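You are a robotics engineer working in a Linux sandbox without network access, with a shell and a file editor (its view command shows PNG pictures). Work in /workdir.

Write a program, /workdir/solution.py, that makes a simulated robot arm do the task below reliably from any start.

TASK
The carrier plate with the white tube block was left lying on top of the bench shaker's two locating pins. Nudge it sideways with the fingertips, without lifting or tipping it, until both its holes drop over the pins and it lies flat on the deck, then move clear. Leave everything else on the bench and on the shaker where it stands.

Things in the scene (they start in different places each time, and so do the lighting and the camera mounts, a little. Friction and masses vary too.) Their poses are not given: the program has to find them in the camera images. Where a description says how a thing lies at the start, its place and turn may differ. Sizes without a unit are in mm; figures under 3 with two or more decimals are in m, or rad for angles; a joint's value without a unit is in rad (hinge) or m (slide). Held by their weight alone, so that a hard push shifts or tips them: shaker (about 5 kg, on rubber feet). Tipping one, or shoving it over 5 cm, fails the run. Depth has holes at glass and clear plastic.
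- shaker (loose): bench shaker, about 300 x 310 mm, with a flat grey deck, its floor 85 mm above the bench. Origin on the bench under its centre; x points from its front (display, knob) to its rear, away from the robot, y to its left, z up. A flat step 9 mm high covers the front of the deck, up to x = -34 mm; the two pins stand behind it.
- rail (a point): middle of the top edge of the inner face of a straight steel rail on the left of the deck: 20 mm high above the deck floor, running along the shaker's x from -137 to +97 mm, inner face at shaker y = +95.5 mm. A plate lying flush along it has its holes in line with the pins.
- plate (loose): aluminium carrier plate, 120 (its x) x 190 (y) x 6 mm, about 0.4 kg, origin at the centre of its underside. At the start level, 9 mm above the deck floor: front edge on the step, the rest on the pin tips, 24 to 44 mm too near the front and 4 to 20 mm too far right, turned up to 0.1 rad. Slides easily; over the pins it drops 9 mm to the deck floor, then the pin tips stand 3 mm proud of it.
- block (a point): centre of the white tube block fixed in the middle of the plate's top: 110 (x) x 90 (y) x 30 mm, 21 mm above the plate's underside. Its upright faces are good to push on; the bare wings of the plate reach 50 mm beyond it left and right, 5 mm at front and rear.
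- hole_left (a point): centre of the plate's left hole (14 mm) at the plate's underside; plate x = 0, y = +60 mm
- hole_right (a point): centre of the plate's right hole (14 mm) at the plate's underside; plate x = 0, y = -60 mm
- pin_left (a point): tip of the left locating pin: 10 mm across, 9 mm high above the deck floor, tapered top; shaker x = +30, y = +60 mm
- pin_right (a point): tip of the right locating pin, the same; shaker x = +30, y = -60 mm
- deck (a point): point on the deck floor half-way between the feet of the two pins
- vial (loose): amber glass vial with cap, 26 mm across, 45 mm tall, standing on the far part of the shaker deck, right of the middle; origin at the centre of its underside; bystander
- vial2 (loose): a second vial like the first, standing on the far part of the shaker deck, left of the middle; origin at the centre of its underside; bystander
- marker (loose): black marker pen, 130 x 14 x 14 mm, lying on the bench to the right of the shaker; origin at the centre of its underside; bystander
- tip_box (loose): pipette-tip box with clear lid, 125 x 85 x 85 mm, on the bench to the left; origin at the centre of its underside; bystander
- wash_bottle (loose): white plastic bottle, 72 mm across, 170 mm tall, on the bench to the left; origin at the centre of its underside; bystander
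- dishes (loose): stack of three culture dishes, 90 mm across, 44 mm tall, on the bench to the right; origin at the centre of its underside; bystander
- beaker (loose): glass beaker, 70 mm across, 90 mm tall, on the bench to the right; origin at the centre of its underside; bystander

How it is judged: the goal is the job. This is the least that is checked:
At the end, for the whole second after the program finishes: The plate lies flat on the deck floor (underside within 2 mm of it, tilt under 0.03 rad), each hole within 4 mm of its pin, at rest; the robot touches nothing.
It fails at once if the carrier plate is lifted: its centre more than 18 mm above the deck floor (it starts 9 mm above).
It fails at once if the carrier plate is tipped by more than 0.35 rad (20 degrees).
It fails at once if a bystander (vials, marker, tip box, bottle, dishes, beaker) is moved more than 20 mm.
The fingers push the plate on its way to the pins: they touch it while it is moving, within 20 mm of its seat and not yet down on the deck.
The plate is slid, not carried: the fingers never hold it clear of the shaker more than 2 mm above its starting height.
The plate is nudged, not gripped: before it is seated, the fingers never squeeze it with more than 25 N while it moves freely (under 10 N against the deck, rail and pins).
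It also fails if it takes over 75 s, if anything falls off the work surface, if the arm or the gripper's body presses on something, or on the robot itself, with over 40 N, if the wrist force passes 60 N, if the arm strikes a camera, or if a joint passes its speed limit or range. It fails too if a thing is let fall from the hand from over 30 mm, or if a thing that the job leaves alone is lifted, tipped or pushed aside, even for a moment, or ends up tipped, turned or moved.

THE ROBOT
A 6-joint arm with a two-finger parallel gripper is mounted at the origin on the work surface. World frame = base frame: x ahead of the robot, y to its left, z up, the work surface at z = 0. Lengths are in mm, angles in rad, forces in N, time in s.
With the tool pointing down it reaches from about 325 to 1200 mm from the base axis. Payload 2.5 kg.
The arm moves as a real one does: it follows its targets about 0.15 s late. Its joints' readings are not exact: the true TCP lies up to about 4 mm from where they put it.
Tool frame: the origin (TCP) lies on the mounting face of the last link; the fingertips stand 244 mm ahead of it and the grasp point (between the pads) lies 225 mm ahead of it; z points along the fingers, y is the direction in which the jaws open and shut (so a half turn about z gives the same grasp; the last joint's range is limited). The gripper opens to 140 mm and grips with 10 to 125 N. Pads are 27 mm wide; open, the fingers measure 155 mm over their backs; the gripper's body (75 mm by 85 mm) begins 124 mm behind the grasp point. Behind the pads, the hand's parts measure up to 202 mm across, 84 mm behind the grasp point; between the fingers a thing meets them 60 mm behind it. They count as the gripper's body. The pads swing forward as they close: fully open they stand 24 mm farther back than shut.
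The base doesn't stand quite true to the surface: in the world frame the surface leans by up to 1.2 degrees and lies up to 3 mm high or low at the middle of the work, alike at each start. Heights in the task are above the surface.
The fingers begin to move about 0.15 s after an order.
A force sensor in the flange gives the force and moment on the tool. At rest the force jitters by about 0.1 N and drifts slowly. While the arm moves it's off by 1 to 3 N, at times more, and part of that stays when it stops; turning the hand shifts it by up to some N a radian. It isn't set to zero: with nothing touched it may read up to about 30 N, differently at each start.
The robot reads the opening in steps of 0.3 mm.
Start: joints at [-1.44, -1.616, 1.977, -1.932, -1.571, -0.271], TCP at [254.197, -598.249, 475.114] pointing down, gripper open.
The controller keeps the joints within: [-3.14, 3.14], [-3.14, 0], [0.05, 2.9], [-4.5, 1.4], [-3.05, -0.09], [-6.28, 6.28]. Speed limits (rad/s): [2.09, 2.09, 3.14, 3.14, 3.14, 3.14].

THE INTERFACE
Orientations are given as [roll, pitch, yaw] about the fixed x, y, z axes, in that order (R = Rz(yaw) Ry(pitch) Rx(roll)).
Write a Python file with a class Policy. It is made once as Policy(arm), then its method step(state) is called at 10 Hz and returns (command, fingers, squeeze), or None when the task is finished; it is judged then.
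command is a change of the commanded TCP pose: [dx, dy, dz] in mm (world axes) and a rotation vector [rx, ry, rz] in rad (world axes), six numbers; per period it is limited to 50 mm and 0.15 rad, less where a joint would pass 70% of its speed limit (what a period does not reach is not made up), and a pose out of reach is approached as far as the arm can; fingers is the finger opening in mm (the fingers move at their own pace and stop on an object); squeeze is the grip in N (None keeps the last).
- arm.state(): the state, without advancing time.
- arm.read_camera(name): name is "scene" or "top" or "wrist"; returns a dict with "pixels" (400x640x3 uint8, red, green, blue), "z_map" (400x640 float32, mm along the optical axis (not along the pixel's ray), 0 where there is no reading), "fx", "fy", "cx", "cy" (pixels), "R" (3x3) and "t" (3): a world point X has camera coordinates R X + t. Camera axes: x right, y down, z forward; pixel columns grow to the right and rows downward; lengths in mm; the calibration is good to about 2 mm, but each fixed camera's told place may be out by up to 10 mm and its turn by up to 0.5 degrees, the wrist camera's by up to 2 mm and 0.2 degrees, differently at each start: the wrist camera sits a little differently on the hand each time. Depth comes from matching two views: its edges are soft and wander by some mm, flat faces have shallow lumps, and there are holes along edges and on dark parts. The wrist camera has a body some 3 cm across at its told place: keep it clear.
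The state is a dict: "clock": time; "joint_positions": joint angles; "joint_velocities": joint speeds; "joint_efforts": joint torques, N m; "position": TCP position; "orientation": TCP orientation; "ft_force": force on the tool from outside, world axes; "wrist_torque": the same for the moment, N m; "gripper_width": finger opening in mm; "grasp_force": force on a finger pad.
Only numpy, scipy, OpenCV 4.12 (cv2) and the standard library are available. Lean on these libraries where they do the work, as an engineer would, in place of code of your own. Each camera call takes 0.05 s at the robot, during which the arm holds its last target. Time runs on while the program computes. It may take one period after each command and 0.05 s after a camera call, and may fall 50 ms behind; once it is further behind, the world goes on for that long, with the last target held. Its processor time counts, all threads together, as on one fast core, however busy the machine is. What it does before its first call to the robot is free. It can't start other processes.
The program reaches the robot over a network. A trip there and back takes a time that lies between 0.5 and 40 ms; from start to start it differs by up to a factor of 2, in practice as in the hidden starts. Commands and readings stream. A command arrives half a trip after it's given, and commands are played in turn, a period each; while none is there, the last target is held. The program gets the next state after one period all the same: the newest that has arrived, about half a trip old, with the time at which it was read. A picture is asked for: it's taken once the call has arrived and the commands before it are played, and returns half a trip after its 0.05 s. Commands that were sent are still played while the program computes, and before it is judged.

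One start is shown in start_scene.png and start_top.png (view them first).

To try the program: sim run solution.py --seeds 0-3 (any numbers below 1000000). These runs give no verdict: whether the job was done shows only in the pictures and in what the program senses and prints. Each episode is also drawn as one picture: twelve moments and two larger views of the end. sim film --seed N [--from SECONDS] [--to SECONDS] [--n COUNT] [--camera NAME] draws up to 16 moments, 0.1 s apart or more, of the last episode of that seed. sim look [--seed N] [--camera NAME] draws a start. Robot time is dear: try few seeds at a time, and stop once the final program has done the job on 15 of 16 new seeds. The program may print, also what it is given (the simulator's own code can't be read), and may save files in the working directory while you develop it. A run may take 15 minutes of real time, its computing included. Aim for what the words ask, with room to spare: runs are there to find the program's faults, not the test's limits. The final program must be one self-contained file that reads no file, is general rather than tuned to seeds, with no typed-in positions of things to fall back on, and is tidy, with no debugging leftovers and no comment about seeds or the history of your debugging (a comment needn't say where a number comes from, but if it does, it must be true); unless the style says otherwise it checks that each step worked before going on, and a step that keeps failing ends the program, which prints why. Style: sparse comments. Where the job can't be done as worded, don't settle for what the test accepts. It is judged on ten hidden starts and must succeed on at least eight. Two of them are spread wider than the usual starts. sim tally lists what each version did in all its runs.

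View /workdir/start_scene.png

View /workdir/start_top.png

```bash
cd /workdir; ls -la; sim --help; sim run --help; sim look --help; sim film --help; nproc; python3 -c "import matplotlib; print(1)"
```

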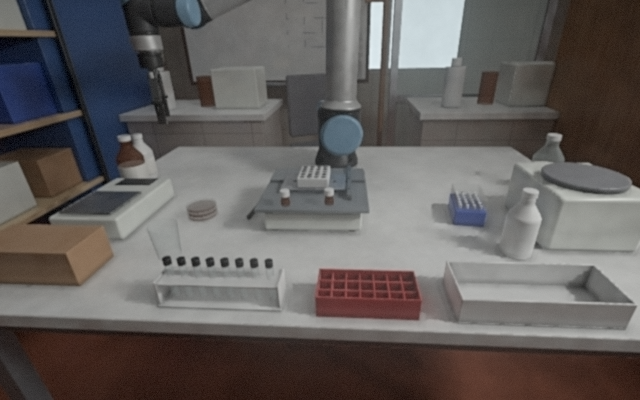

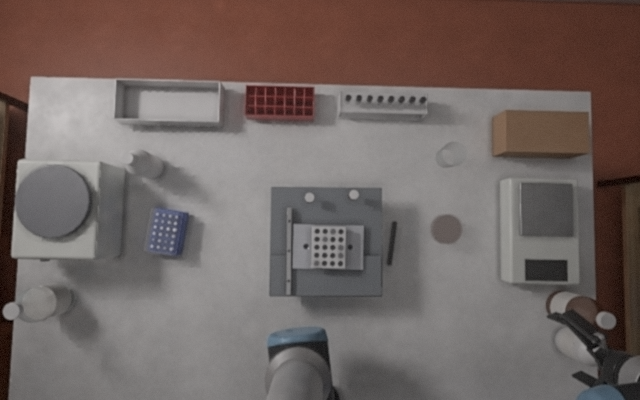

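```text
total 628
drwxr-xr-x  3 agent agent   4096 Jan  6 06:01 .
drwxr-xr-x 23 root  root    4096 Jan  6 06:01 ..
drwxr-xr-x  2 agent agent   4096 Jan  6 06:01 pics
-rw-r--r--  1 agent agent 322482 Jan  1  1970 start_scene.png
-rw-r--r--  1 agent agent 303688 Jan  1  1970 start_top.png
usage: sim [-h] {run,look,film,tally} ...

positional arguments:
  {run,look,film,tally}

options:
  -h, --help            show this help message and exit
usage: sim run [-h] [--seeds SEEDS] [--film] program

positional arguments:
  program

options:
  -h, --help     show this help message and exit
  --seeds SEEDS
  --film
usage: sim look [-h] [--seed SEED] [--camera CAMERA]

options:
  -h, --help       show this help message and exit
  --seed SEED
  --camera CAMERA
usage: sim film [-h] [--seed SEED] [--from START] [--to STOP] [--n N]
                [--camera CAMERA]

options:
  -h, --help       show this help message and exit
  --seed SEED
  --from START
  --to STOP
  --n N
  --camera CAMERA
4
Traceback (most recent call last):
  File "<string>", line 1, in <module>
    import matplotlib; print(1)
    ^^^^^^^^^^^^^^^^^
ModuleNotFoundError: No module named 'matplotlib'
```

```bash
cd /workdir; cat > grab.py <<'E'
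import numpy as np, pickle, time
class Policy:
    def __init__(s, arm): s.arm=arm
    def step(s, st):
        d={n:s.arm.read_camera(n) for n in ("top","scene","wrist")}
        d['st']=st
        print(st)
        for n in ("top","scene","wrist"): print(n,{k:v for k,v in d[n].items() if k not in('pixels','z_map')})
        pickle.dump(d,open('g_%d.pkl'%int(time.time()*1000),'wb'))
        return None
E
sim run grab.py --seeds 0-2; ls . pics; sim look --seed 0 --camera wrist
```

```text
seed 0: ran (1.5 s)
  peaks (forces smoothed over 0.04 s; joint_speed as a share of its limit): {'wrist_N': 0.04, 'joint_speed': 0.0}
  printed:
    {'clock': 0.0, 'joint_positions': array([-1.44000193, -1.61630086,  1.97740359, -1.93189936, -1.57079973,
           -0.27100525]), 'joint_velocities': array([ 0.00015726, -0.00038861, -0.0005678 , -0.00096289, -0.00024835,
           -0.00011818]), 'joint_efforts': array([-2.74919199e-01, -3.89547975e+01, -4.48942097e+01, -4.30463133e+00,
            1.90386159e-02,  1.61821894e-03]), 'position': array([ 254.19531408, -598.24759441,  475.11173221]), 'orientation': array([ 3.14158929e+00,  6.10540392e-07, -1.16899668e+00]), 'ft_force': array([ 3.27637639,  5.79513581, -9.6748254 ]), 'wrist_torque': array([ 0.18579451, -0.01932488,  0.05200096]), 'grasp_force': 0.0, 'gripper_width': 139.916}
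    top {'fx': 417.1142137832782, 'fy': 417.1142137832782, 'cx': 318.32599808106926, 'cy': 197.21100813870996, 'R': array([[-0.01025113, -0.99984853, -0.01406559],
           [-0.99714142,  0.0112744 , -0.07471194],
           [ 0.0748592 ,  0.0132595 , -0.99710595]]), 't': array([  -4.90641353,  616.71170269, 1190.06525934])}
    scene {'fx': 333.5220456721131, 'fy': 333.5220456721131, 'cx': 326.2709407610033, 'cy': 202.8677515057471, 'R': array([[-0.09430916,  0.99519099,  0.02647017],
           [ 0.44461382,  0.06589371, -0.89329534],
           [-0.8907437 , -0.07247693, -0.44869005]]), 't': array([  52.06530496, -183.46784217, 1474.82365768])}
    wrist {'fx': 407.65579339392036, 'fy': 407.65579339392036, 'cx': 319.33921096417595, 'cy': 189.51049565468773, 'R': array([[-9.20512348e-01, -3.90713454e-01, -1.18288905e-04],
           [-3.82966193e-01,  9.02199898e-01,  1.98424393e-01],
           [-7.74203596e-02,  1.82697404e-01, -9.80116190e-01]]), 't': array([ -1.889417  , 611.77385604, 588.73049478])}
seed 1: ran (1.51 s)
  peaks (forces smoothed over 0.04 s; joint_speed as a share of its limit): {'wrist_N': 0.04, 'joint_speed': 0.0}
  printed:
    {'clock': 0.0, 'joint_positions': array([-1.43999953, -1.61629867,  1.97740025, -1.93190175, -1.57079906,
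           -0.27099892]), 'joint_velocities': array([-0.00056406,  0.00011987, -0.00041396, -0.00057218,  0.00175888,
            0.00079197]), 'joint_efforts': array([-2.74080823e-01, -3.89598671e+01, -4.48922962e+01, -4.30405719e+00,
            2.33107944e-02,  3.67201134e-03]), 'position': array([ 254.19708288, -598.24894372,  475.11282786]), 'orientation': array([ 3.14158899e+00, -2.96842516e-06, -1.16900062e+00]), 'ft_force': array([ 0.72428518, -5.88263371, -2.50444273]), 'wrist_torque': array([0.01756684, 0.00525899, 0.0029833 ]), 'grasp_force': 0.0, 'gripper_width': 139.916}
    top {'fx': 417.1142137832782, 'fy': 417.1142137832782, 'cx': 318.32599808106926, 'cy': 197.21100813870996, 'R': array([[-0.02010024, -0.99957753, -0.02099386],
           [-0.99618779,  0.02180608, -0.08446527],
           [ 0.08488738,  0.01921606, -0.99620524]]), 't': array([  20.54555402,  607.61645799, 1203.73001884])}
    scene {'fx': 333.5220456721131, 'fy': 333.5220456721131, 'cx': 326.2709407610033, 'cy': 202.8677515057471, 'R': array([[-0.05905911,  0.99789505,  0.02678602],
           [ 0.41989217,  0.04917656, -0.90624071],
           [-0.90565037, -0.04227453, -0.42191264]]), 't': array([  23.28350187, -180.6428325 , 1465.31600388])}
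    wrist {'fx': 407.65579339392036, 'fy': 407.65579339392036, 'cx': 319.33921096417595, 'cy': 189.51049565468773, 'R': array([[-9.20512454e-01, -3.90713204e-01, -1.18096974e-04],
           [-3.82965912e-01,  9.02200014e-01,  1.98424406e-01],
           [-7.74204883e-02,  1.82697364e-01, -9.80116188e-01]]), 't': array([ -1.89051927, 611.7733642 , 588.73222218])}
seed 2: ran (1.54 s)
  peaks (forces smoothed over 0.04 s; joint_speed as a share of its limit): {'wrist_N': 0.04, 'joint_speed': 0.0}
  printed:
    {'clock': 0.0, 'joint_positions': array([-1.43999631, -1.61629859,  1.97740179, -1.93189959, -1.57080166,
           -0.270997  ]), 'joint_velocities': array([-0.00069414, -0.00053138,  0.0011401 , -0.00015241,  0.00125345,
           -0.00088518]), 'joint_efforts': array([-2.74905311e-01, -3.89632750e+01, -4.48943607e+01, -4.30470841e+00,
            1.93894190e-02, -2.71309863e-03]), 'position': array([ 254.19861573, -598.24745317,  475.11151048]), 'orientation': array([ 3.14158750e+00,  1.37100541e-06, -1.16899932e+00]), 'ft_force': array([-0.24945479, -1.94734148, -8.39793685]), 'wrist_torque': array([ 0.05449655, -0.12383193,  0.02798142]), 'grasp_force': 0.0, 'gripper_width': 139.916}
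    top {'fx': 417.1142137832782, 'fy': 417.1142137832782, 'cx': 318.32599808106926, 'cy': 197.21100813870996, 'R': array([[ 0.01408635, -0.99986088,  0.00893308],
           [-0.99653149, -0.01477112, -0.08189514],
           [ 0.08201569, -0.00774849, -0.99660092]]), 't': array([ -19.52505796,  620.00151805, 1213.96562763])}
    scene {'fx': 333.5220456721131, 'fy': 333.5220456721131, 'cx': 326.2709407610033, 'cy': 202.8677515057471, 'R': array([[-0.10682794,  0.99427673, -0.00125536],
           [ 0.43844211,  0.04597421, -0.8975828 ],
           [-0.89238798, -0.09643732, -0.44084412]]), 't': array([  75.68993525, -195.98283721, 1483.6723072 ])}
    wrist {'fx': 407.65579339392036, 'fy': 407.65579339392036, 'cx': 319.33921096417595, 'cy': 189.51049565468773, 'R': array([[-9.20512266e-01, -3.90713648e-01, -1.18273826e-04],
           [-3.82966375e-01,  9.02199806e-01,  1.98424458e-01],
           [-7.74204372e-02,  1.82697442e-01, -9.80116177e-01]]), 't': array([ -1.89027528, 611.77168149, 588.73291898])}
3 run
.:
g_1799215336972.pkl
g_1799215337494.pkl
g_1799215337594.pkl
grab.py
pics
start_scene.png
start_top.png

pics:
picture: /workdir/pics/look_1.png
```

```bash
cd /workdir; cat > v.py <<'E'
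import pickle,glob,numpy as np,cv2
from scipy.spatial.transform import Rotation as Ro
def cloud(c):
    v,u=np.indices(c['z_map'].shape);z=c['z_map']
    P=np.stack([(u-c['cx'])/c['fx']*z,(v-c['cy'])/c['fy']*z,z],-1)
    return (P-c['t'])@c['R']
if __name__=='__main__':
  rows=[]
  for f in sorted(glob.glob('g_*.pkl')):
    d=pickle.load(open(f,'rb'));c=d['top'];P=cloud(c)
    h=cv2.applyColorMap(np.clip((P[...,2]+10)*255/160,0,255).astype('u1'),cv2.COLORMAP_TURBO);h[c['z_map']==0]=0
    s=np.s_[150:330,230:430]
    rows.append(np.vstack([cv2.resize(x[s],None,fx=2.5,fy=2.5,interpolation=cv2.INTER_CUBIC) for x in(c['pixels'][...,::-1],h)]))
    w=d['wrist'];R=Ro.from_euler('xyz',d['st']['orientation']).as_matrix()
    print(R.T@(-w['R'].T@w['t']-d['st']['position']),R.T@w['R'].T,P[247,328])
  cv2.imwrite('o.png',np.hstack(rows))
E
python3 v.py
```

View /workdir/o.png

View /workdir/pics/look_1.png

```text
[66.41527138  2.21589864 19.47848892] [[-3.93117090e-04 -9.80116252e-01 -1.98423735e-01]
 [ 9.99999915e-01 -3.61160930e-04 -1.97241319e-04]
 [ 1.21656521e-04 -1.98423796e-01  9.80116311e-01]] [475.75623237 -37.31498524  98.17490283]
[66.41314265  2.21794102 19.47804166] [[-3.89451580e-04 -9.80115540e-01 -1.98427257e-01]
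 [ 9.99999917e-01 -3.57547889e-04 -1.96612631e-04]
 [ 1.21755848e-04 -1.98427317e-01  9.80115598e-01]] [460.47127993 -17.54671575  -6.06026758]
[66.41251097  2.21948263 19.47546089] [[-3.90270169e-04 -9.80116390e-01 -1.98423055e-01]
 [ 9.99999916e-01 -3.58018598e-04 -1.98415653e-04]
 [ 1.23431290e-04 -1.98423116e-01  9.80116448e-01]] [476.33952206 -38.67310193 100.34066129]
```

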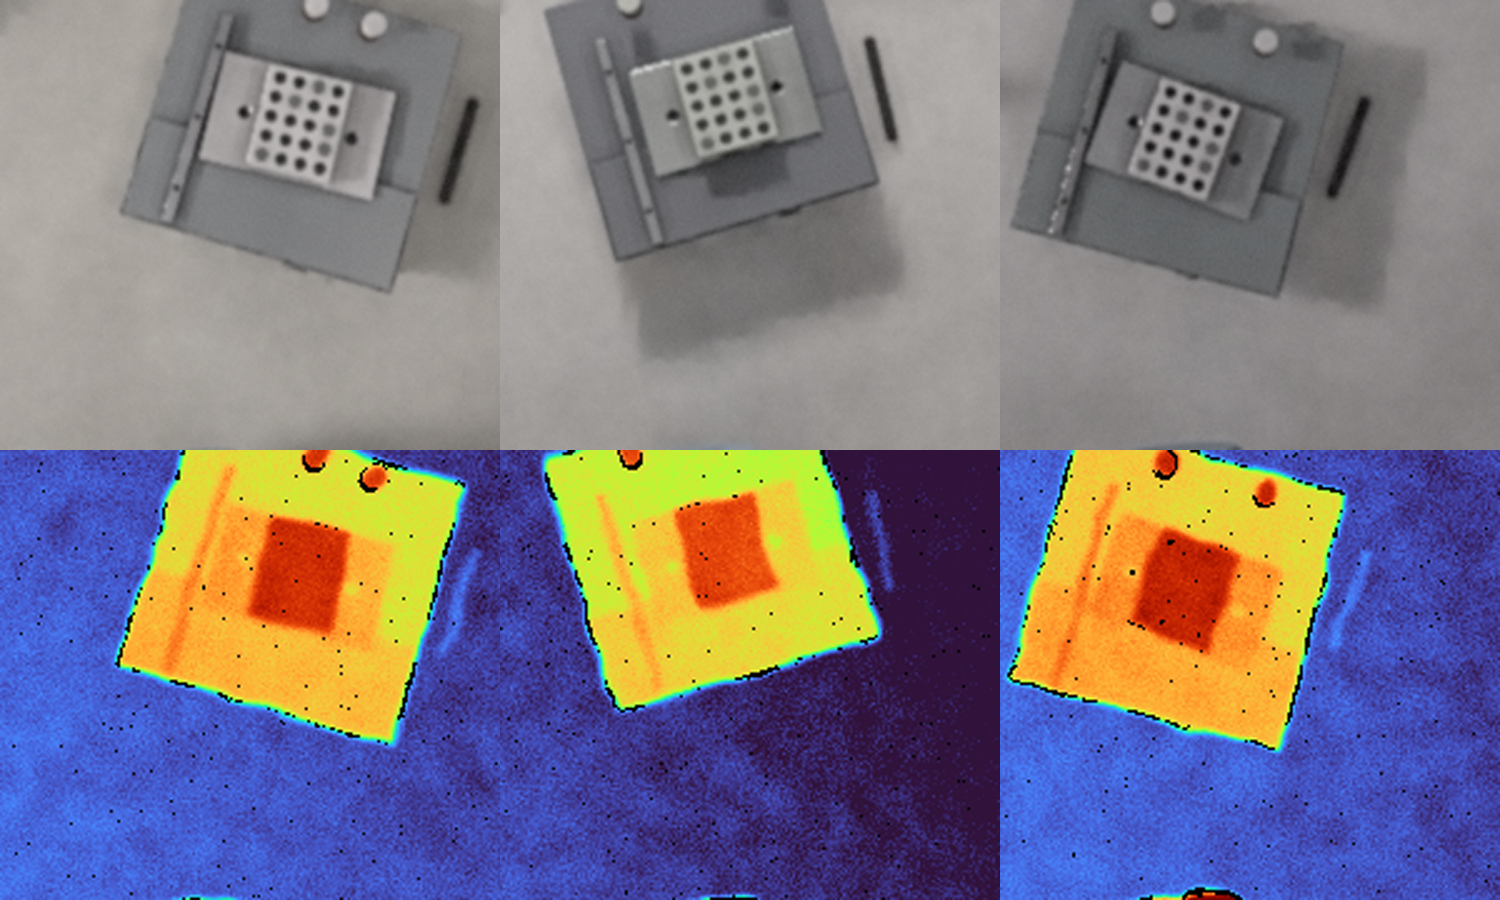

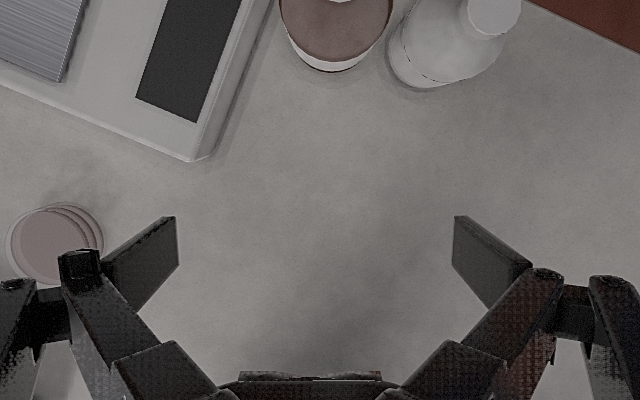

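```bash
cd /workdir; cat > grab2.py <<'E'
import numpy as np, pickle, time, cv2
from scipy.spatial.transform import Rotation as Ro
def cloud(c):
    v,u=np.indices(c['z_map'].shape);z=c['z_map']
    P=np.stack([(u-c['cx'])/c['fx']*z,(v-c['cy'])/c['fy']*z,z],-1)
    return (P-c['t'])@c['R']
def coarse(c):
    P=cloud(c);ok=c['z_map']>0
    m=(ok&(P[...,2]>60)&(P[...,2]<160)).astype('u1')
    m=cv2.morphologyEx(m,cv2.MORPH_OPEN,np.ones((3,3)))
    n,l=cv2.connectedComponents(m);best=None
    for i in range(1,n):
        q=P[l==i]
        if len(q)<3000: continue
        (x,y),(a,b),t=cv2.minAreaRect(q[:,:2].astype('f4'))
        e=abs(a-305)+abs(b-305);print(x,y,a,b,t)
        if best is None or e<best[0]: best=(e,x,y,np.radians((t+45)%90-45))
    return best[1:]
class Policy:
    def __init__(s, arm): s.arm=arm; s.g=s.run(); s.w=140
    def step(s, st):
        s.st=st
        c=next(s.g,None)
        return None if c is None else (c,s.w,20)
    def move(s,p,yaw,v=300):
        R0=Ro.from_euler('xyz',s.st['orientation']);d=np.r_[np.array(p)-s.st['position'],(Ro.from_euler('xyz',[np.pi,0,yaw])*R0.inv()).as_rotvec()]
        n=int(max(np.linalg.norm(d[:3])/v,np.linalg.norm(d[3:])/.8)*15)+3
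        for k in np.diff((1-np.cos(np.linspace(0,np.pi,n+1)))/2): yield d*k
        for _ in range(6): yield np.zeros(6)
    def run(s):
        top=s.arm.read_camera('top');x,y,a=coarse(top);out=[top]
        ex=np.array([np.cos(a),np.sin(a),0]);o=np.array([x,y,0])
        yield from s.move(s.st['position']+[0,0,60],s.st['orientation'][2])
        for dx,z,w in((-20,520,140),(-20,440,140),(-70,400,60),(-70,400,0)):
            s.w=w
            yield from s.move(o+ex*dx+[0,0,z],a)
            for _ in range(5): yield np.zeros(6)
            c=s.arm.read_camera('wrist');c['st']=s.st;c['o']=(x,y,a);out.append(c)
            print(s.st['clock'],s.st['position']-(o+ex*dx+[0,0,z]),s.st['ft_force'],s.st['gripper_width'])
        pickle.dump(out,open('h_%d.pkl'%int(time.time()*1000),'wb'))
E
sim run grab2.py --seeds 1-3
cat > v2.py <<'E'
from v import *
for k,f in enumerate(sorted(glob.glob('h_*.pkl'))):
    rows=[]
    for c in pickle.load(open(f,'rb'))[1:]:
        P=cloud(c)
        h=cv2.applyColorMap(np.clip((P[...,2]-70)*255/80,0,255).astype('u1'),cv2.COLORMAP_TURBO);h[c['z_map']==0]=0
        rows.append(np.hstack([c['pixels'][...,::-1],h]))
    cv2.imwrite(f'o{k}.png',np.vstack(rows))
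E
python3 v2.py
```

View /workdir/o0.png

View /workdir/o2.png

```text
seed 1: ran (12.65 s)
  peaks (forces smoothed over 0.04 s; joint_speed as a share of its limit): {'wrist_N': 0.96, 'joint_speed': 0.27}
  printed:
    630.2036743164062 20.626129150390625 302.6562194824219 312.051025390625 15.146815299987793
    6.1583 [-0.00137905  0.00029341  0.00560851] [ 1.99200416 -0.61111455 -2.0346034 ] 139.916
    8.0333 [ 0.00042582 -0.00198027 -0.00397209] [ 1.56053614 -1.06759447 -1.96489199] 139.916
    9.8 [-0.00081801  0.00375797 -0.00018858] [ 1.95349485 -0.58479648 -2.08193649] 59.964
    11.2667 [ 7.97631604e-05 -1.24317675e-03  9.53191971e-04] [ 2.18576682 -0.5414542  -2.34285107] 0.0
seed 2: ran (12.82 s)
  peaks (forces smoothed over 0.04 s; joint_speed as a share of its limit): {'wrist_N': 0.96, 'joint_speed': 0.27}
  printed:
    809.4035034179688 -664.2606201171875 255.3035125732422 126.51007080078125 88.1333236694336
    598.3599853515625 40.70416259765625 320.8588562011719 307.173828125 75.8224105834961
    526.1174926757812 -655.812744140625 290.1827087402344 196.44247436523438 0.39018136262893677
    6.2667 [ 0.00177263 -0.00150192  0.00743577] [-0.63321311 -1.22668106 -7.88484162] 139.916
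    8.15 [-0.00077791  0.00135812 -0.00401385] [-0.3576378  -0.51393132 -8.05144079] 139.916
    9.9333 [-0.00179831  0.00041055  0.0018485 ] [-0.04880275 -1.33507848 -8.26929133] 59.964
    11.4167 [ 0.00256814 -0.00281477  0.00063125] [ 0.16622323 -1.15321561 -8.29777613] 0.0
seed 3: ran (12.39 s)
  peaks (forces smoothed over 0.04 s; joint_speed as a share of its limit): {'wrist_N': 1.17, 'joint_speed': 0.26}
  printed:
    801.2784423828125 -671.1524658203125 260.1685791015625 131.96873474121094 89.35517120361328
    588.9932250976562 -16.812698364257812 306.3901672363281 316.176513671875 2.705217123031616
    519.7874145507812 -665.4915161132812 294.29266357421875 201.81605529785156 1.363075852394104
    5.8667 [0.00179013 0.00198629 0.00856782] [ 1.40418974 -0.07181716 -0.20296469] 139.916
    7.7417 [-0.00132362 -0.00285694 -0.00149522] [ 1.09519419 -0.1526478   0.38954903] 139.916
    9.525 [ 0.00155252  0.00285314 -0.00197071] [1.76576751 0.43011812 0.10943161] 59.964
    11.0 [-0.00117164 -0.00061833  0.00299887] [1.97362872 0.74917921 0.23497997] 0.0
seed 1 drawn, picture: /workdir/pics/film_6_1.png
seed 2 drawn, picture: /workdir/pics/film_6_2.png
seed 3 drawn, picture: /workdir/pics/film_6_3.png
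3 run
```

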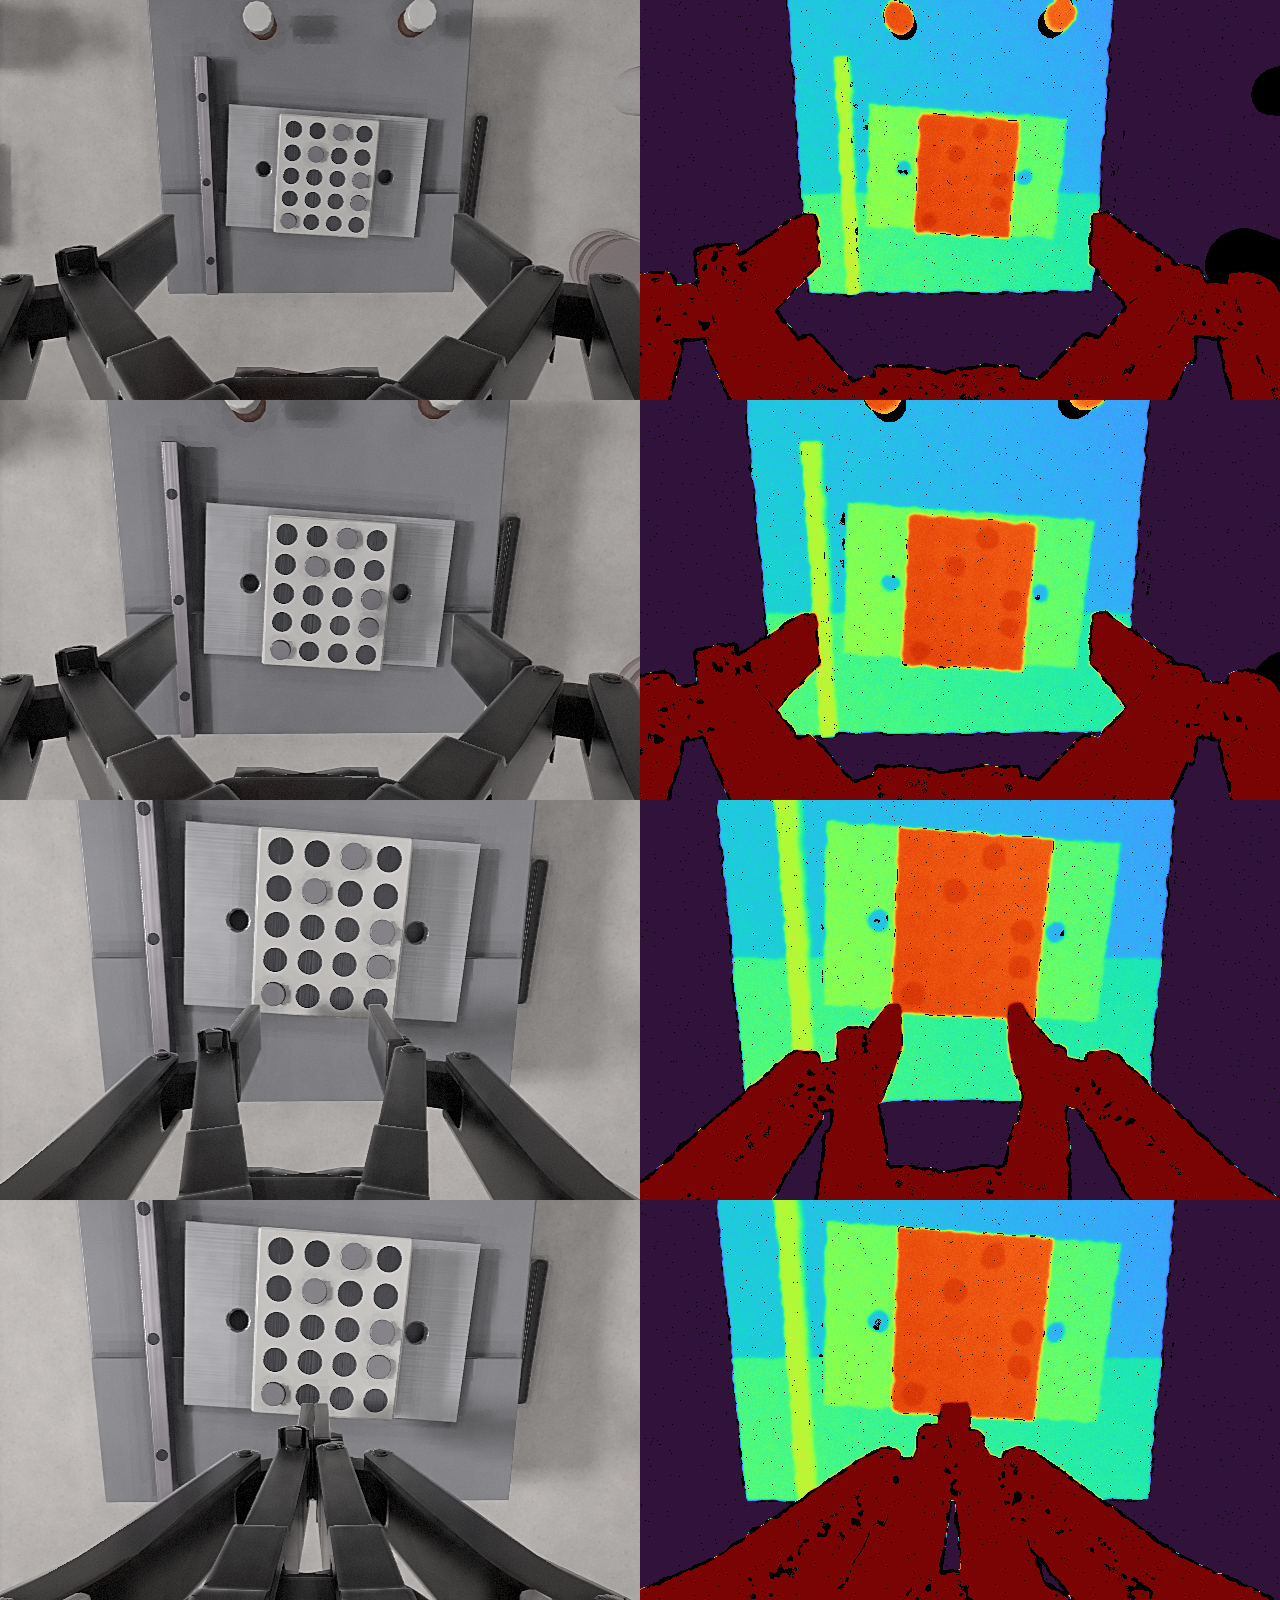

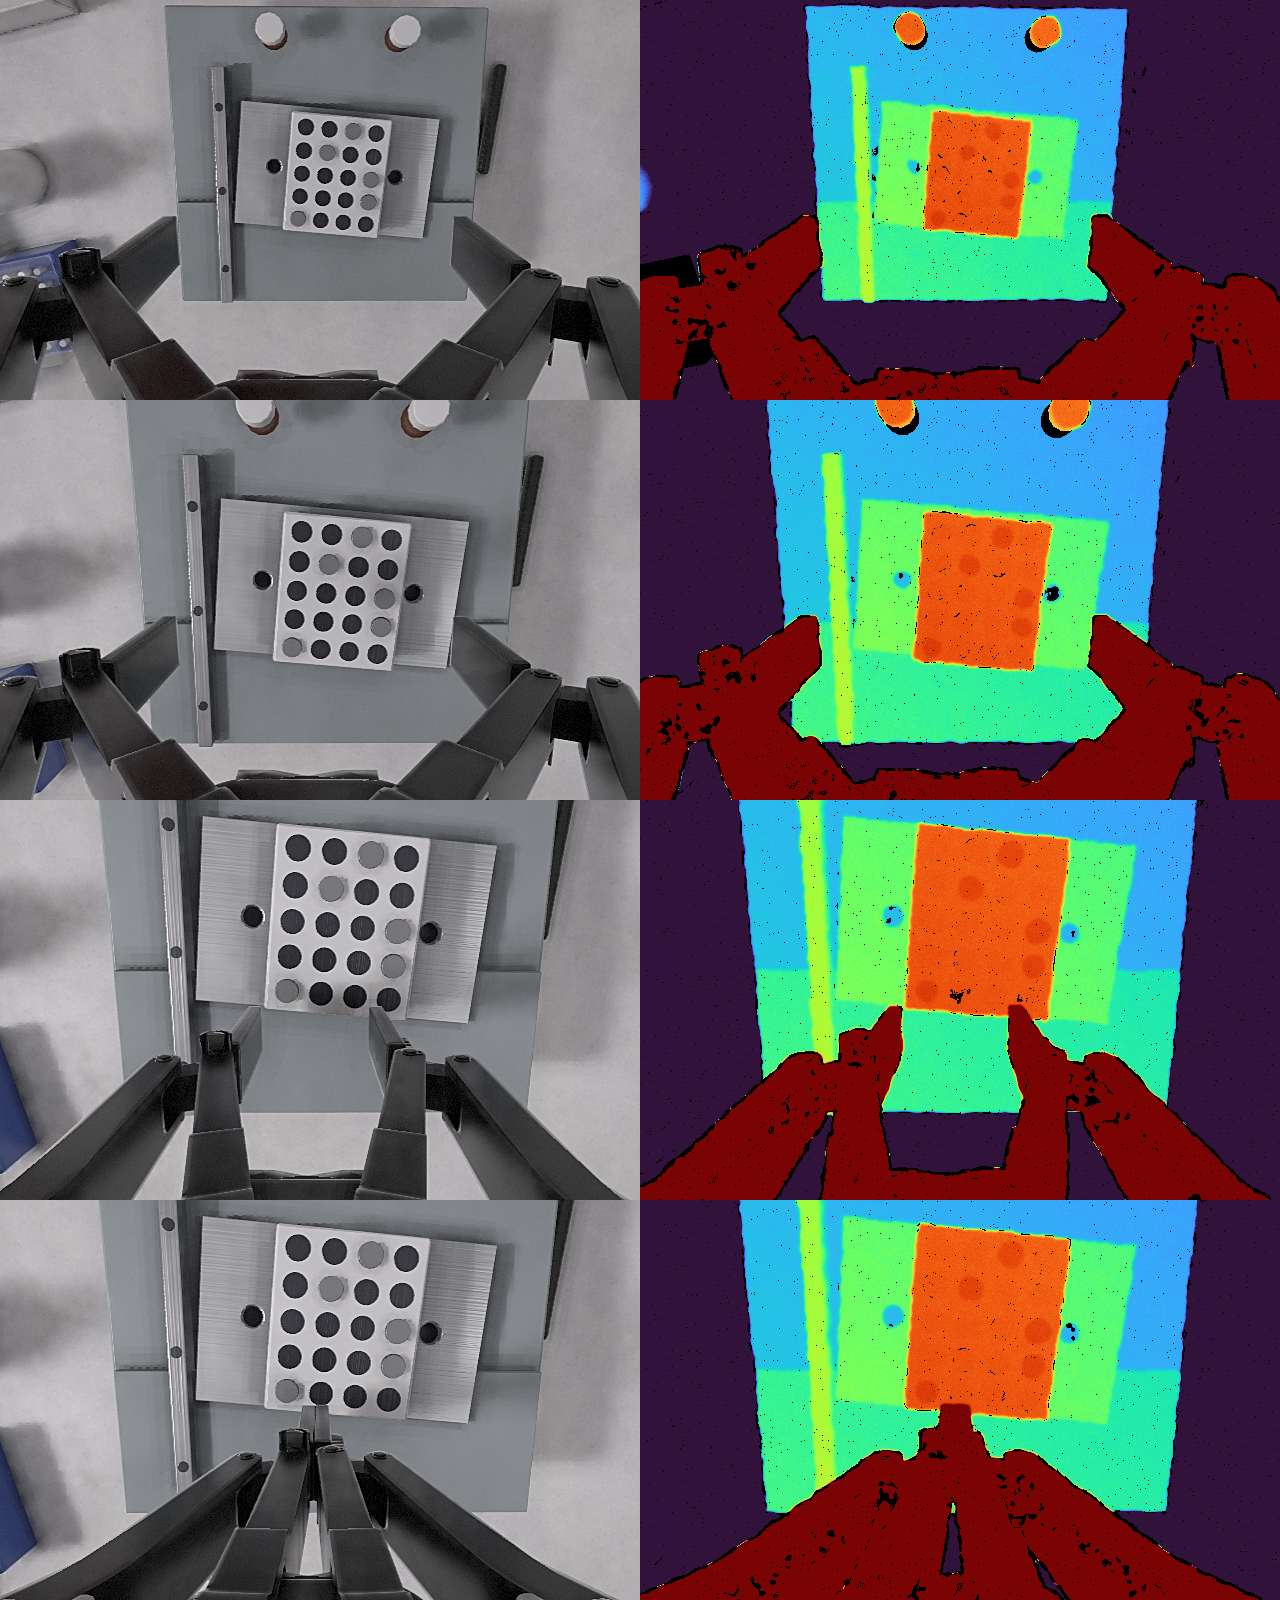

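```bash
cd /workdir; cat > solution.py <<'E'
"""Nudge the carrier plate against the shaker's rail, then along it until it drops over the pins."""
from dataclasses import dataclass

import cv2
import numpy as np
from scipy.optimize import least_squares
from scipy.spatial.transform import Rotation

# Shaker frame: origin on the deck floor above the shaker's centre; mm and rad.
DECK_SIZE = np.array([300.0, 310.0])
DECK_HEIGHT = 85.0
STEP_X, STEP_H = -34.0, 9.0
RAIL_Y, RAIL_H = 95.5, 20.0
PIN_X = 30.0
PLATE_HALF = np.array([60.0, 95.0])
BLOCK_HALF = np.array([55.0, 45.0])
BLOCK_TOP = 36.0
HOLE_Y = 60.0


class Failure(Exception):
    pass


def rot_z(angle):
    return Rotation.from_euler("z", angle).as_matrix()


@dataclass
class Frame:
    origin: np.ndarray
    axes: np.ndarray

    def local(self, points):
        return (points - self.origin) @ self.axes

    def world(self, points):
        return np.asarray(points) @ self.axes.T + self.origin

    def moved(self, x, y, yaw):
        return Frame(self.world([x, y, 0.0]), self.axes @ rot_z(yaw))

    def on_plane(self, plane):
        normal = np.array([-plane[0], -plane[1], 1.0])
        tilt = Rotation.align_vectors([normal / np.linalg.norm(normal)], [[0, 0, 1]])[0]
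        return Frame(self.world([0, 0, plane[2]]), self.axes @ tilt.as_matrix())


class View:
    """A depth picture as points in a given frame; NaN where there is no reading."""

    def __init__(self, shot, frame):
        self.shot = shot
        self.eye = frame.local(-shot["R"].T @ shot["t"])
        self.turn = shot["R"] @ frame.axes
        depth = np.where(shot["z_map"] > 0, shot["z_map"], np.nan)
        rows, cols = np.indices(depth.shape)
        self.points = self.eye + self.rays(cols, rows) * depth[..., None]
        self.x, self.y, self.z = np.moveaxis(self.points, -1, 0)

    def rays(self, cols, rows):
        s = self.shot
        return np.stack([(cols - s["cx"]) / s["fx"], (rows - s["cy"]) / s["fy"],
                         np.ones(np.shape(cols))], -1) @ self.turn

    def box(self, x, y, z):
        return ((self.x > x[0]) & (self.x < x[1]) & (self.y > y[0]) & (self.y < y[1])
                & (self.z > z[0]) & (self.z < z[1]))

    def rim(self, top, below, plane):
        """Where the face `top` borders on `below`, as (x, y) on the face's plane."""
        near = np.ones((3, 3), np.uint8)
        top, below = (cv2.morphologyEx(m.astype(np.uint8), cv2.MORPH_OPEN, near) for m in (top, below))
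        to_top, to_below = (cv2.distanceTransform(1 - m, cv2.DIST_L2, 3) for m in (top, below))
        side = to_top <= to_below
        close = to_top + to_below < 4
        r1, c1 = np.nonzero((side[1:] != side[:-1]) & close[1:])
        r2, c2 = np.nonzero((side[:, 1:] != side[:, :-1]) & close[:, 1:])
        rays = self.rays(np.r_[c1, c2 + 0.5], np.r_[r1 + 0.5, r2])
        normal = np.array([-plane[0], -plane[1], 1.0])
        reach = (plane[2] - self.eye @ normal) / (rays @ normal)
        return (self.eye + rays * reach[:, None])[:, :2]


def fit_plane(points, what):
    """Robust fit of z = a x + b y + c."""
    if len(points) < 300:
        raise Failure(f"cannot see {what}")
    points = points[::len(points) // 2000 + 1]
    terms = np.c_[points[:, :2], np.ones(len(points))]
    return least_squares(lambda p: terms @ p - points[:, 2], [0, 0, np.median(points[:, 2])],
                         jac=lambda p: terms.copy(), loss="cauchy", x_scale=[0.01, 0.01, 1]).x


def in_pose(xy, pose):
    c, s = np.cos(pose[2]), np.sin(pose[2])
    return (xy - pose[:2]) @ np.array([[c, -s], [s, c]])


def largest_part(mask):
    count, labels, stats, _ = cv2.connectedComponentsWithStats(mask.astype(np.uint8), connectivity=4)
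    return labels == 1 + np.argmax(stats[1:, cv2.CC_STAT_AREA]) if count > 1 else mask


def rectangle(xy):
    """Pose and size of the enclosing rectangle, its x axis the one nearest to the frame's."""
    (x, y), size, degrees = cv2.minAreaRect(xy.astype(np.float32))
    quarters = round(degrees / 90)
    return (np.array([x, y, np.radians(degrees - 90 * quarters)]),
            np.array(size[::-1] if quarters % 2 else size))


def find_shaker(shot):
    """Rough shaker frame from the top camera: a deck-sized plateau with the block on it."""
    view = View(shot, Frame(np.zeros(3), np.eye(3)))
    bench = fit_plane(view.points[np.abs(view.z) < 35], "the bench")
    height = view.z - bench[0] * view.x - bench[1] * view.y - bench[2]
    raised = ((height > DECK_HEIGHT - 20) & (height < DECK_HEIGHT + 60)).astype(np.uint8)
    count, labels, stats, _ = cv2.connectedComponentsWithStats(
        cv2.morphologyEx(raised, cv2.MORPH_OPEN, np.ones((5, 5), np.uint8)))
    found = []
    for label in np.flatnonzero(stats[1:, cv2.CC_STAT_AREA] > 3000) + 1:
        part = labels == label
        pose, size = rectangle(view.points[part][:, :2])
        misfit = np.abs(size - DECK_SIZE).sum()
        if misfit < 90 and (height[part] > DECK_HEIGHT + 30).sum() > 500:
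            found.append((misfit, *pose))
    if not found:
        raise Failure("cannot find the shaker")
    _, x, y, yaw = min(found)
    return Frame(np.array([x, y, bench @ [x, y, 1] + DECK_HEIGHT]), rot_z(yaw))


def level_on_deck(shot, frame):
    view = View(shot, frame)
    floor = view.box((-10, 140), (-135, 135), (-25, 25))
    if floor.any():
        floor &= view.z < np.percentile(view.z[floor], 20) + 6
    return frame.on_plane(fit_plane(view.points[floor], "the deck floor"))


def fit_shaker(shot, frame):
    """Refine the shaker frame on the deck floor, the rail and the edge of the step."""
    frame = level_on_deck(shot, frame)
    view = View(shot, frame)
    rail = largest_part(view.box((-125, 125), (65, 135), (RAIL_H - 2.5, RAIL_H + 5)))
    if rail.sum() < 300:
        raise Failure("cannot see the rail")
    slope, offset = np.polyfit(view.x[rail], view.y[rail], 1)
    frame = frame.moved(0, offset - RAIL_MIDDLE, np.arctan(slope))

    view = View(shot, frame)
    step = view.rim(view.box((-75, 5), (-140, 140), (STEP_H / 2, STEP_H + 2)),
                    view.box((-75, 5), (-140, 140), (-4, STEP_H / 2)), [0, 0, STEP_H])
    step = step[np.abs(step[:, 1]) > 120]
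    if len(step) < 15:
        raise Failure("cannot see the step")
    return frame.moved(np.median(step[:, 0]) - STEP_X, 0, 0)


RAIL_MIDDLE = 101.5


@dataclass
class Plate:
    x: float
    y: float
    yaw: float
    lift: float
    tilt: float


def fit_plate(shot, frame):
    """The plate's pose in the shaker frame, from the top face of its block."""
    view = View(shot, frame)
    top = largest_part(view.box((-100, 105), (-95, 80), (BLOCK_TOP - 8, BLOCK_TOP + 20)))
    plane = fit_plane(view.points[top], "the block")
    above = view.z - plane[0] * view.x - plane[1] * view.y - plane[2]
    rim = view.rim(top & (above > -12), above <= -12, plane)
    if len(rim) < 200:
        raise Failure("cannot see the block's outline")
    fit = least_squares(lambda p: (np.abs(in_pose(rim, p[:3])) - BLOCK_HALF - p[3]).max(axis=1),
                        [*rectangle(rim)[0], 0.0], loss="cauchy", x_scale=[1, 1, 0.02, 1])
    if np.median(np.abs(fit.fun)) > 1.5 or abs(fit.x[3]) > 3:
        raise Failure("the block's outline does not fit")
    x, y, yaw, _ = fit.x
    print('   grow', fit.x[3], np.median(np.abs(fit.fun)))
    return Plate(x, y, yaw, plane @ [x, y, 1] - BLOCK_TOP, np.hypot(*plane[:2]))
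E
cat > t.py <<'E'
import pickle,glob,time
from solution import *
np.set_printoptions(precision=3,suppress=True)
def ortho(c,F,h,k=3):
    X,Y=np.meshgrid(np.arange(150,-150,-1/k),np.arange(160,-160,-1/k),indexing='ij')
    P=F.world(np.stack([X,Y,X*0+h],-1))@c['R'].T+c['t']
    return cv2.remap(c['pixels'][...,::-1].copy(),(P[...,0]/P[...,2]*c['fx']+c['cx']).astype('f4'),(P[...,1]/P[...,2]*c['fy']+c['cy']).astype('f4'),cv2.INTER_CUBIC)
for f in sorted(glob.glob('g_*.pkl')): print(find_shaker(pickle.load(open(f,'rb'))['top']).origin)
for f in sorted(glob.glob('h_*.pkl')):
    d=pickle.load(open(f,'rb'));t=time.time();F0=find_shaker(d[0]);print(f,F0.origin,time.time()-t)
    for c in d[1:]:
        t=time.time();F=fit_shaker(c,F0);F=fit_shaker(c,F);t1=time.time();p=fit_plate(c,F)
        print(F.origin,Rotation.from_matrix(F.axes).as_euler('xyz'),np.array(list(vars(p).values())),round(t1-t,2),round(time.time()-t1,2))
        def pk(g,lo,hi,o):
            g=np.abs(np.gradient(g));a=o-np.arange(len(g))/3
            i=[i for i in range(1,len(g)-1) if lo<a[i]<hi and g[i]>g[i-1] and g[i]>=g[i+1] and g[i]>1.2];return [(round(a[j],1),round(g[j],1)) for j in i]
        print('    rail',np.array(pk(ortho(c,F,20)[170:400].mean((0,2)),88,115,160)).tolist(),'step',np.array(pk(ortho(c,F,9)[:,850:900].mean((1,2)),-42,-26,150)).tolist())
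        G=F.moved(p.x,p.y,p.yaw);o=ortho(c,G,45)
        print('    blk y',np.array(pk(o[330:560].mean((0,2)),42,49,160)+pk(o[330:560].mean((0,2)),-49,-42,160)).tolist(),'x',np.array(pk(o[:,380:580].mean((1,2)),52,58,150)+pk(o[:,380:580].mean((1,2)),-58,-52,150)).tolist())
        v=View(c,F)
        if c is d[2] or c is d[3] or c is d[4]:
            R=Rotation.from_euler('xyz',c['st']['orientation']).as_matrix();T=View(c,Frame(c['st']['position'],R))
            for sg in (1,-1):
                m=(T.z<250)&(T.z>190)&(T.y*sg>0)&(np.abs(T.x)<20);q=T.points[m]
                if len(q):print('    finger',np.percentile(q,[2,50,98],axis=0).T.round(1).tolist())
E
python3 t.py
```

```text
[607.301 -91.309  86.996]
[630.632  19.355  78.473]
[597.016  38.852  91.228]
h_1799215422760.pkl [588.832 -16.066  90.545] 0.03297162055969238
   grow -0.7118148077343357 0.39682438693934685
[584.801 -11.902  91.221] [0.017 0.012 0.045] [-12.466 -11.986  -0.071   8.667   0.002] 0.17 0.03
    rail [[111.7, 2.2], [109.7, 1.9], [108.0, 19.3], [106.7, 7.1], [105.3, 5.1], [104.0, 3.7], [102.3, 5.0], [100.3, 4.1], [98.3, 5.3], [96.7, 32.9], [95.3, 4.7], [91.7, 1.4], [88.7, 1.8]] step [[-28.0, 2.1], [-30.0, 4.4], [-31.7, 3.5], [-33.0, 13.3], [-35.0, 20.1], [-37.3, 1.9]]
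    blk y [[48.7, 3.3], [46.7, 1.9], [44.7, 24.0], [43.3, 11.7], [-43.3, 17.9], [-45.7, 3.6]] x [[57.3, 5.3], [55.3, 4.6], [54.0, 18.0], [-52.7, 2.2], [-54.3, 22.9], [-56.0, 4.6]]
   grow -0.65211793372994 0.33105380636083126
[585.922 -12.115  90.789] [0.017 0.011 0.048] [-13.237 -11.725  -0.072   8.839   0.001] 0.1 0.03
    rail [[113.0, 1.3], [111.3, 2.3], [109.3, 3.7], [107.7, 25.8], [106.7, 7.1], [105.3, 7.9], [103.7, 5.5], [102.0, 7.3], [100.3, 6.0], [99.3, 3.0], [98.3, 8.1], [96.7, 40.7], [95.3, 5.1], [91.7, 1.3], [90.7, 2.7]] step [[-28.7, 2.7], [-30.3, 5.8], [-31.7, 2.1], [-33.7, 13.4], [-35.7, 13.0], [-37.3, 3.4]]
    blk y [[47.7, 4.2], [46.0, 3.3], [44.7, 30.3], [43.0, 12.9], [-43.3, 17.7], [-45.7, 2.6], [-47.0, 1.3]] x [[55.3, 8.7], [54.3, 23.8], [53.0, 6.4], [-52.7, 2.8], [-54.3, 28.5], [-55.3, 5.7]]
    finger [[-13.7, 4.2, 14.3], [68.7, 69.4, 92.1], [190.4, 202.5, 228.0]]
    finger [[-14.7, 3.6, 14.3], [-89.5, -70.8, -69.9], [190.5, 202.1, 235.5]]
   grow -0.8165411495086686 0.3068629890920648
[585.149 -12.404  90.444] [0.018 0.011 0.042] [-12.773 -11.776  -0.064   8.878   0.002] 0.1 0.02
    rail [[111.0, 1.4], [109.0, 3.6], [108.0, 19.2], [107.0, 6.3], [106.0, 2.7], [103.7, 3.6], [102.3, 4.9], [100.7, 3.8], [99.7, 2.5], [98.3, 6.4], [97.0, 20.7], [94.0, 1.3], [91.0, 1.5], [90.0, 2.6]] step [[-28.3, 2.0], [-30.3, 4.9], [-31.3, 1.2], [-33.0, 11.4], [-34.3, 15.8]]
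    blk y [[48.3, 4.6], [47.0, 3.2], [45.7, 3.2], [44.3, 33.3], [43.0, 15.1], [-43.3, 21.0], [-44.7, 14.6], [-45.7, 3.9]] x [[55.3, 8.1], [54.3, 33.0], [52.7, 1.9], [-54.0, 12.0], [-55.0, 3.6]]
    finger [[-14.9, 7.4, 14.4], [28.8, 29.8, 57.7], [190.5, 210.1, 246.1]]
    finger [[-13.8, 7.7, 14.5], [-55.7, -30.8, -29.9], [190.5, 209.2, 245.2]]
   grow -0.7962180137388597 0.28516906722322943
[585.04  -12.364  90.431] [0.017 0.011 0.043] [-12.58  -11.818  -0.065   8.915   0.001] 0.1 0.02
    rail [[111.0, 1.4], [109.0, 4.0], [107.7, 19.5], [106.7, 5.9], [105.7, 3.0], [103.7, 3.6], [102.3, 5.2], [100.3, 4.1], [99.3, 2.6], [98.3, 6.8], [96.7, 21.2], [95.3, 1.6], [91.0, 1.4], [90.0, 2.5]] step [[-28.3, 1.8], [-30.3, 5.0], [-32.3, 2.1], [-33.3, 12.7], [-34.7, 15.6]]
    blk y [[48.3, 4.9], [47.0, 2.9], [45.7, 3.2], [44.3, 32.8], [43.0, 14.8], [-43.3, 20.9], [-44.7, 14.6], [-45.7, 3.4]] x [[55.3, 8.0], [54.3, 34.5], [-52.3, 1.6], [-54.0, 13.7], [-55.3, 3.1]]
    finger [[-7.1, 13.8, 14.6], [0.2, 4.9, 32.2], [191.3, 206.9, 247.0]]
    finger [[-4.6, 14.0, 14.9], [-41.1, -3.8, -0.2], [191.5, 211.5, 246.6]]
h_1799215423366.pkl [630.632  19.355  78.473] 0.02150440216064453
   grow -0.5794048624424328 0.41089985072999013
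[631.981   4.148  89.112] [0.018 0.007 0.265] [ -8.41  -12.584  -0.012   8.905   0.001] 0.09 0.03
    rail [[111.7, 2.0], [108.7, 2.5], [107.3, 12.5], [106.0, 3.3], [102.0, 1.3], [100.7, 2.0], [98.3, 2.7], [96.7, 18.9], [95.0, 1.6], [92.7, 7.8], [91.3, 1.3], [89.7, 1.7]] step [[-30.0, 4.4], [-31.7, 1.8], [-33.3, 7.1], [-35.0, 5.3], [-36.3, 6.1]]
    blk y [[48.3, 1.9], [46.0, 1.4], [44.3, 10.0], [-44.3, 12.8], [-46.0, 1.7]] x [[57.3, 2.2], [56.0, 4.2], [54.7, 29.8], [53.0, 12.3], [-52.3, 2.7], [-54.3, 25.4], [-56.3, 4.3]]
   grow -0.4774910913183876 0.389757417188274
[632.508   3.957  89.099] [0.018 0.008 0.265] [ -8.401 -12.438  -0.018   8.895   0.001] 0.08 0.03
    rail [[111.7, 2.0], [108.7, 3.2], [107.3, 17.0], [106.3, 5.3], [105.0, 1.5], [102.0, 2.5], [101.0, 3.6], [98.3, 3.3], [96.7, 24.3], [95.3, 2.1], [93.7, 1.4], [92.0, 9.4], [90.7, 1.4], [88.7, 1.7]] step [[-29.3, 3.1], [-33.0, 6.7], [-34.7, 9.4], [-35.7, 9.0]]
    blk y [[48.3, 2.1], [46.0, 1.2], [44.7, 8.0], [43.3, 6.4], [42.3, 1.8], [-42.7, 1.6], [-44.3, 15.9], [-45.7, 3.3]] x [[55.7, 5.7], [54.7, 36.7], [53.0, 13.3], [-52.3, 4.4], [-54.3, 27.3], [-55.7, 4.5]]
    finger [[-15.2, 2.8, 13.2], [67.4, 68.4, 88.5], [190.6, 203.2, 236.7]]
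    finger [[-16.0, 2.0, 13.2], [-98.0, -72.5, -71.6], [190.5, 202.7, 235.8]]
   grow -0.45374044505680095 0.31276012857173185
[632.46    3.705  88.9  ] [0.018 0.008 0.26 ] [ -8.504 -12.552  -0.012   8.916   0.003] 0.1 0.03
    rail [[109.0, 2.4], [107.3, 10.1], [106.3, 3.8], [102.0, 1.9], [101.0, 2.6], [98.3, 2.9], [96.7, 16.0], [91.3, 6.9]] step [[-28.7, 2.5], [-30.0, 6.0], [-32.0, 3.5], [-33.0, 14.1], [-34.0, 6.0], [-35.0, 10.2]]
    blk y [[48.3, 2.3], [45.7, 1.7], [44.7, 11.9], [43.3, 7.9], [42.7, 2.0], [-42.7, 1.5], [-44.3, 22.9], [-45.3, 5.1]] x [[55.7, 7.5], [54.7, 51.6], [53.3, 13.6], [-53.0, 20.6], [-54.3, 17.7], [-55.7, 2.7]]
    finger [[-13.6, 8.6, 14.2], [27.4, 28.5, 47.9], [190.5, 209.2, 244.2]]
    finger [[-15.0, 4.7, 13.4], [-63.6, -32.4, -31.6], [190.4, 208.8, 245.8]]
   grow -0.5009335750793131 0.3338642904379274
[632.373   3.565  88.862] [0.018 0.008 0.264] [ -8.459 -12.347  -0.013   8.952   0.001] 0.09 0.03
    rail [[109.0, 2.3], [107.3, 10.6], [106.3, 3.9], [102.0, 1.9], [101.0, 2.5], [98.3, 3.0], [96.7, 16.2], [91.3, 6.7]] step [[-29.0, 2.2], [-30.3, 6.4], [-32.3, 3.6], [-33.3, 13.9], [-34.3, 6.3], [-35.3, 10.8]]
    blk y [[48.3, 2.0], [45.7, 1.6], [44.7, 11.9], [43.3, 8.9], [-42.7, 1.4], [-44.3, 21.8], [-45.7, 4.6]] x [[55.7, 8.2], [54.7, 49.4], [53.3, 14.8], [52.3, 1.3], [-53.0, 24.5], [-54.3, 19.7], [-55.3, 3.2]]
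    finger [[-14.3, 12.7, 13.6], [0.2, 4.1, 48.5], [191.0, 206.0, 245.9]]
    finger [[-13.4, 13.3, 14.0], [-38.3, -4.8, -0.2], [190.6, 211.6, 244.8]]
h_1799215423418.pkl [597.016  38.852  91.228] 0.021296024322509766
   grow -0.7281740365188252 0.45617889379750065
[583.729  34.728  90.111] [ 0.012  0.014 -0.252] [-2.66  -7.352 -0.093  8.895  0.003] 0.11 0.03
    rail [[113.7, 1.2], [111.7, 2.7], [109.7, 1.4], [108.0, 15.6], [106.7, 9.7], [105.3, 2.3], [104.0, 5.4], [100.7, 1.9], [98.3, 5.2], [96.3, 28.5], [95.0, 4.4], [89.3, 1.5]] step [[-29.7, 2.7], [-31.0, 5.6], [-33.0, 9.1], [-35.3, 19.2], [-37.7, 2.2]]
    blk y [[46.3, 4.3], [44.7, 29.4], [43.0, 10.2], [-44.0, 18.1], [-46.0, 3.4]] x [[57.7, 4.0], [55.7, 7.5], [54.3, 30.1], [-53.3, 2.9], [-54.7, 26.3], [-56.3, 5.8]]
   grow -0.5194228894551242 0.34802184725110663
[584.642  34.712  89.858] [ 0.011  0.013 -0.251] [-3.263 -7.298 -0.091  8.99   0.002] 0.1 0.03
    rail [[113.0, 1.4], [111.7, 2.4], [109.3, 2.6], [107.7, 21.2], [106.7, 10.8], [105.0, 3.3], [104.0, 8.6], [102.7, 1.4], [102.0, 1.5], [100.7, 3.1], [99.7, 3.0], [98.3, 6.6], [96.3, 34.4], [95.3, 4.4], [92.3, 1.5], [91.3, 2.4]] step [[-28.0, 1.4], [-31.0, 7.7], [-33.7, 12.6], [-35.7, 18.3], [-38.0, 3.4], [-39.3, 2.7], [-41.7, 2.5]]
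    blk y [[48.7, 5.3], [46.0, 6.4], [44.7, 36.3], [43.0, 12.4], [-42.3, 3.3], [-43.7, 16.1], [-44.7, 12.3], [-46.7, 1.3]] x [[55.7, 8.3], [54.3, 34.1], [53.0, 9.4], [-53.0, 3.8], [-54.3, 31.2], [-55.7, 6.1]]
    finger [[-15.7, 2.3, 12.7], [68.9, 69.7, 87.0], [190.6, 202.8, 235.5]]
    finger [[-14.4, 2.2, 13.0], [-95.0, -70.5, -69.8], [190.5, 203.0, 232.7]]
   grow -0.7012038663871405 0.2718723979825779
[583.949  34.745  89.686] [ 0.011  0.014 -0.252] [-2.932 -7.416 -0.09   8.933  0.   ] 0.1 0.03
    rail [[111.3, 1.3], [109.0, 3.7], [107.7, 16.1], [106.7, 5.3], [105.0, 4.3], [104.3, 9.4], [103.0, 2.5], [102.0, 4.3], [101.0, 5.9], [99.3, 3.6], [98.3, 7.5], [96.3, 22.1], [95.3, 2.0], [93.3, 1.4], [91.3, 1.6], [90.7, 3.6]] step [[-28.7, 1.7], [-30.7, 5.1], [-31.7, 1.3], [-33.7, 8.2], [-34.3, 11.2], [-35.7, 9.3], [-36.7, 2.7], [-40.0, 1.3]]
    blk y [[48.0, 5.3], [46.0, 6.8], [44.7, 42.3], [43.3, 10.1], [-42.3, 3.5], [-43.3, 20.0], [-44.3, 15.7], [-46.3, 2.8]] x [[55.7, 8.3], [54.7, 40.0], [52.7, 2.3], [-54.3, 8.4], [-55.3, 2.6]]
    finger [[-16.0, 7.0, 13.0], [29.3, 30.1, 65.1], [190.9, 210.6, 244.5]]
    finger [[-15.2, 5.3, 13.2], [-54.6, -30.6, -29.7], [190.5, 208.6, 245.2]]
   grow -0.665125126524119 0.31127017126773826
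[583.765  34.7    89.766] [ 0.011  0.016 -0.253] [-2.78  -7.313 -0.087  8.864  0.003] 0.09 0.02
    rail [[111.7, 1.5], [109.0, 3.6], [108.0, 15.7], [107.0, 6.3], [106.0, 1.3], [105.3, 4.7], [104.3, 9.2], [103.3, 2.5], [102.3, 3.8], [101.3, 5.7], [99.3, 4.0], [98.3, 6.8], [96.7, 23.0], [93.7, 1.5], [91.7, 1.9], [90.7, 3.4]] step [[-30.3, 4.8], [-33.0, 8.9], [-34.0, 12.2], [-35.3, 9.5], [-36.3, 2.1]]
    blk y [[48.0, 5.2], [46.0, 6.5], [44.7, 42.7], [43.3, 9.9], [-42.3, 3.7], [-43.3, 20.6], [-44.3, 16.3], [-46.3, 2.8]] x [[55.3, 8.5], [54.3, 37.9], [-52.3, 1.5], [-54.3, 14.6], [-55.3, 3.6]]
    finger [[-6.7, 12.2, 13.1], [0.2, 5.2, 32.8], [191.0, 207.4, 245.0]]
    finger [[-11.9, 12.5, 13.7], [-35.6, -4.0, -0.2], [191.6, 215.6, 246.1]]
```

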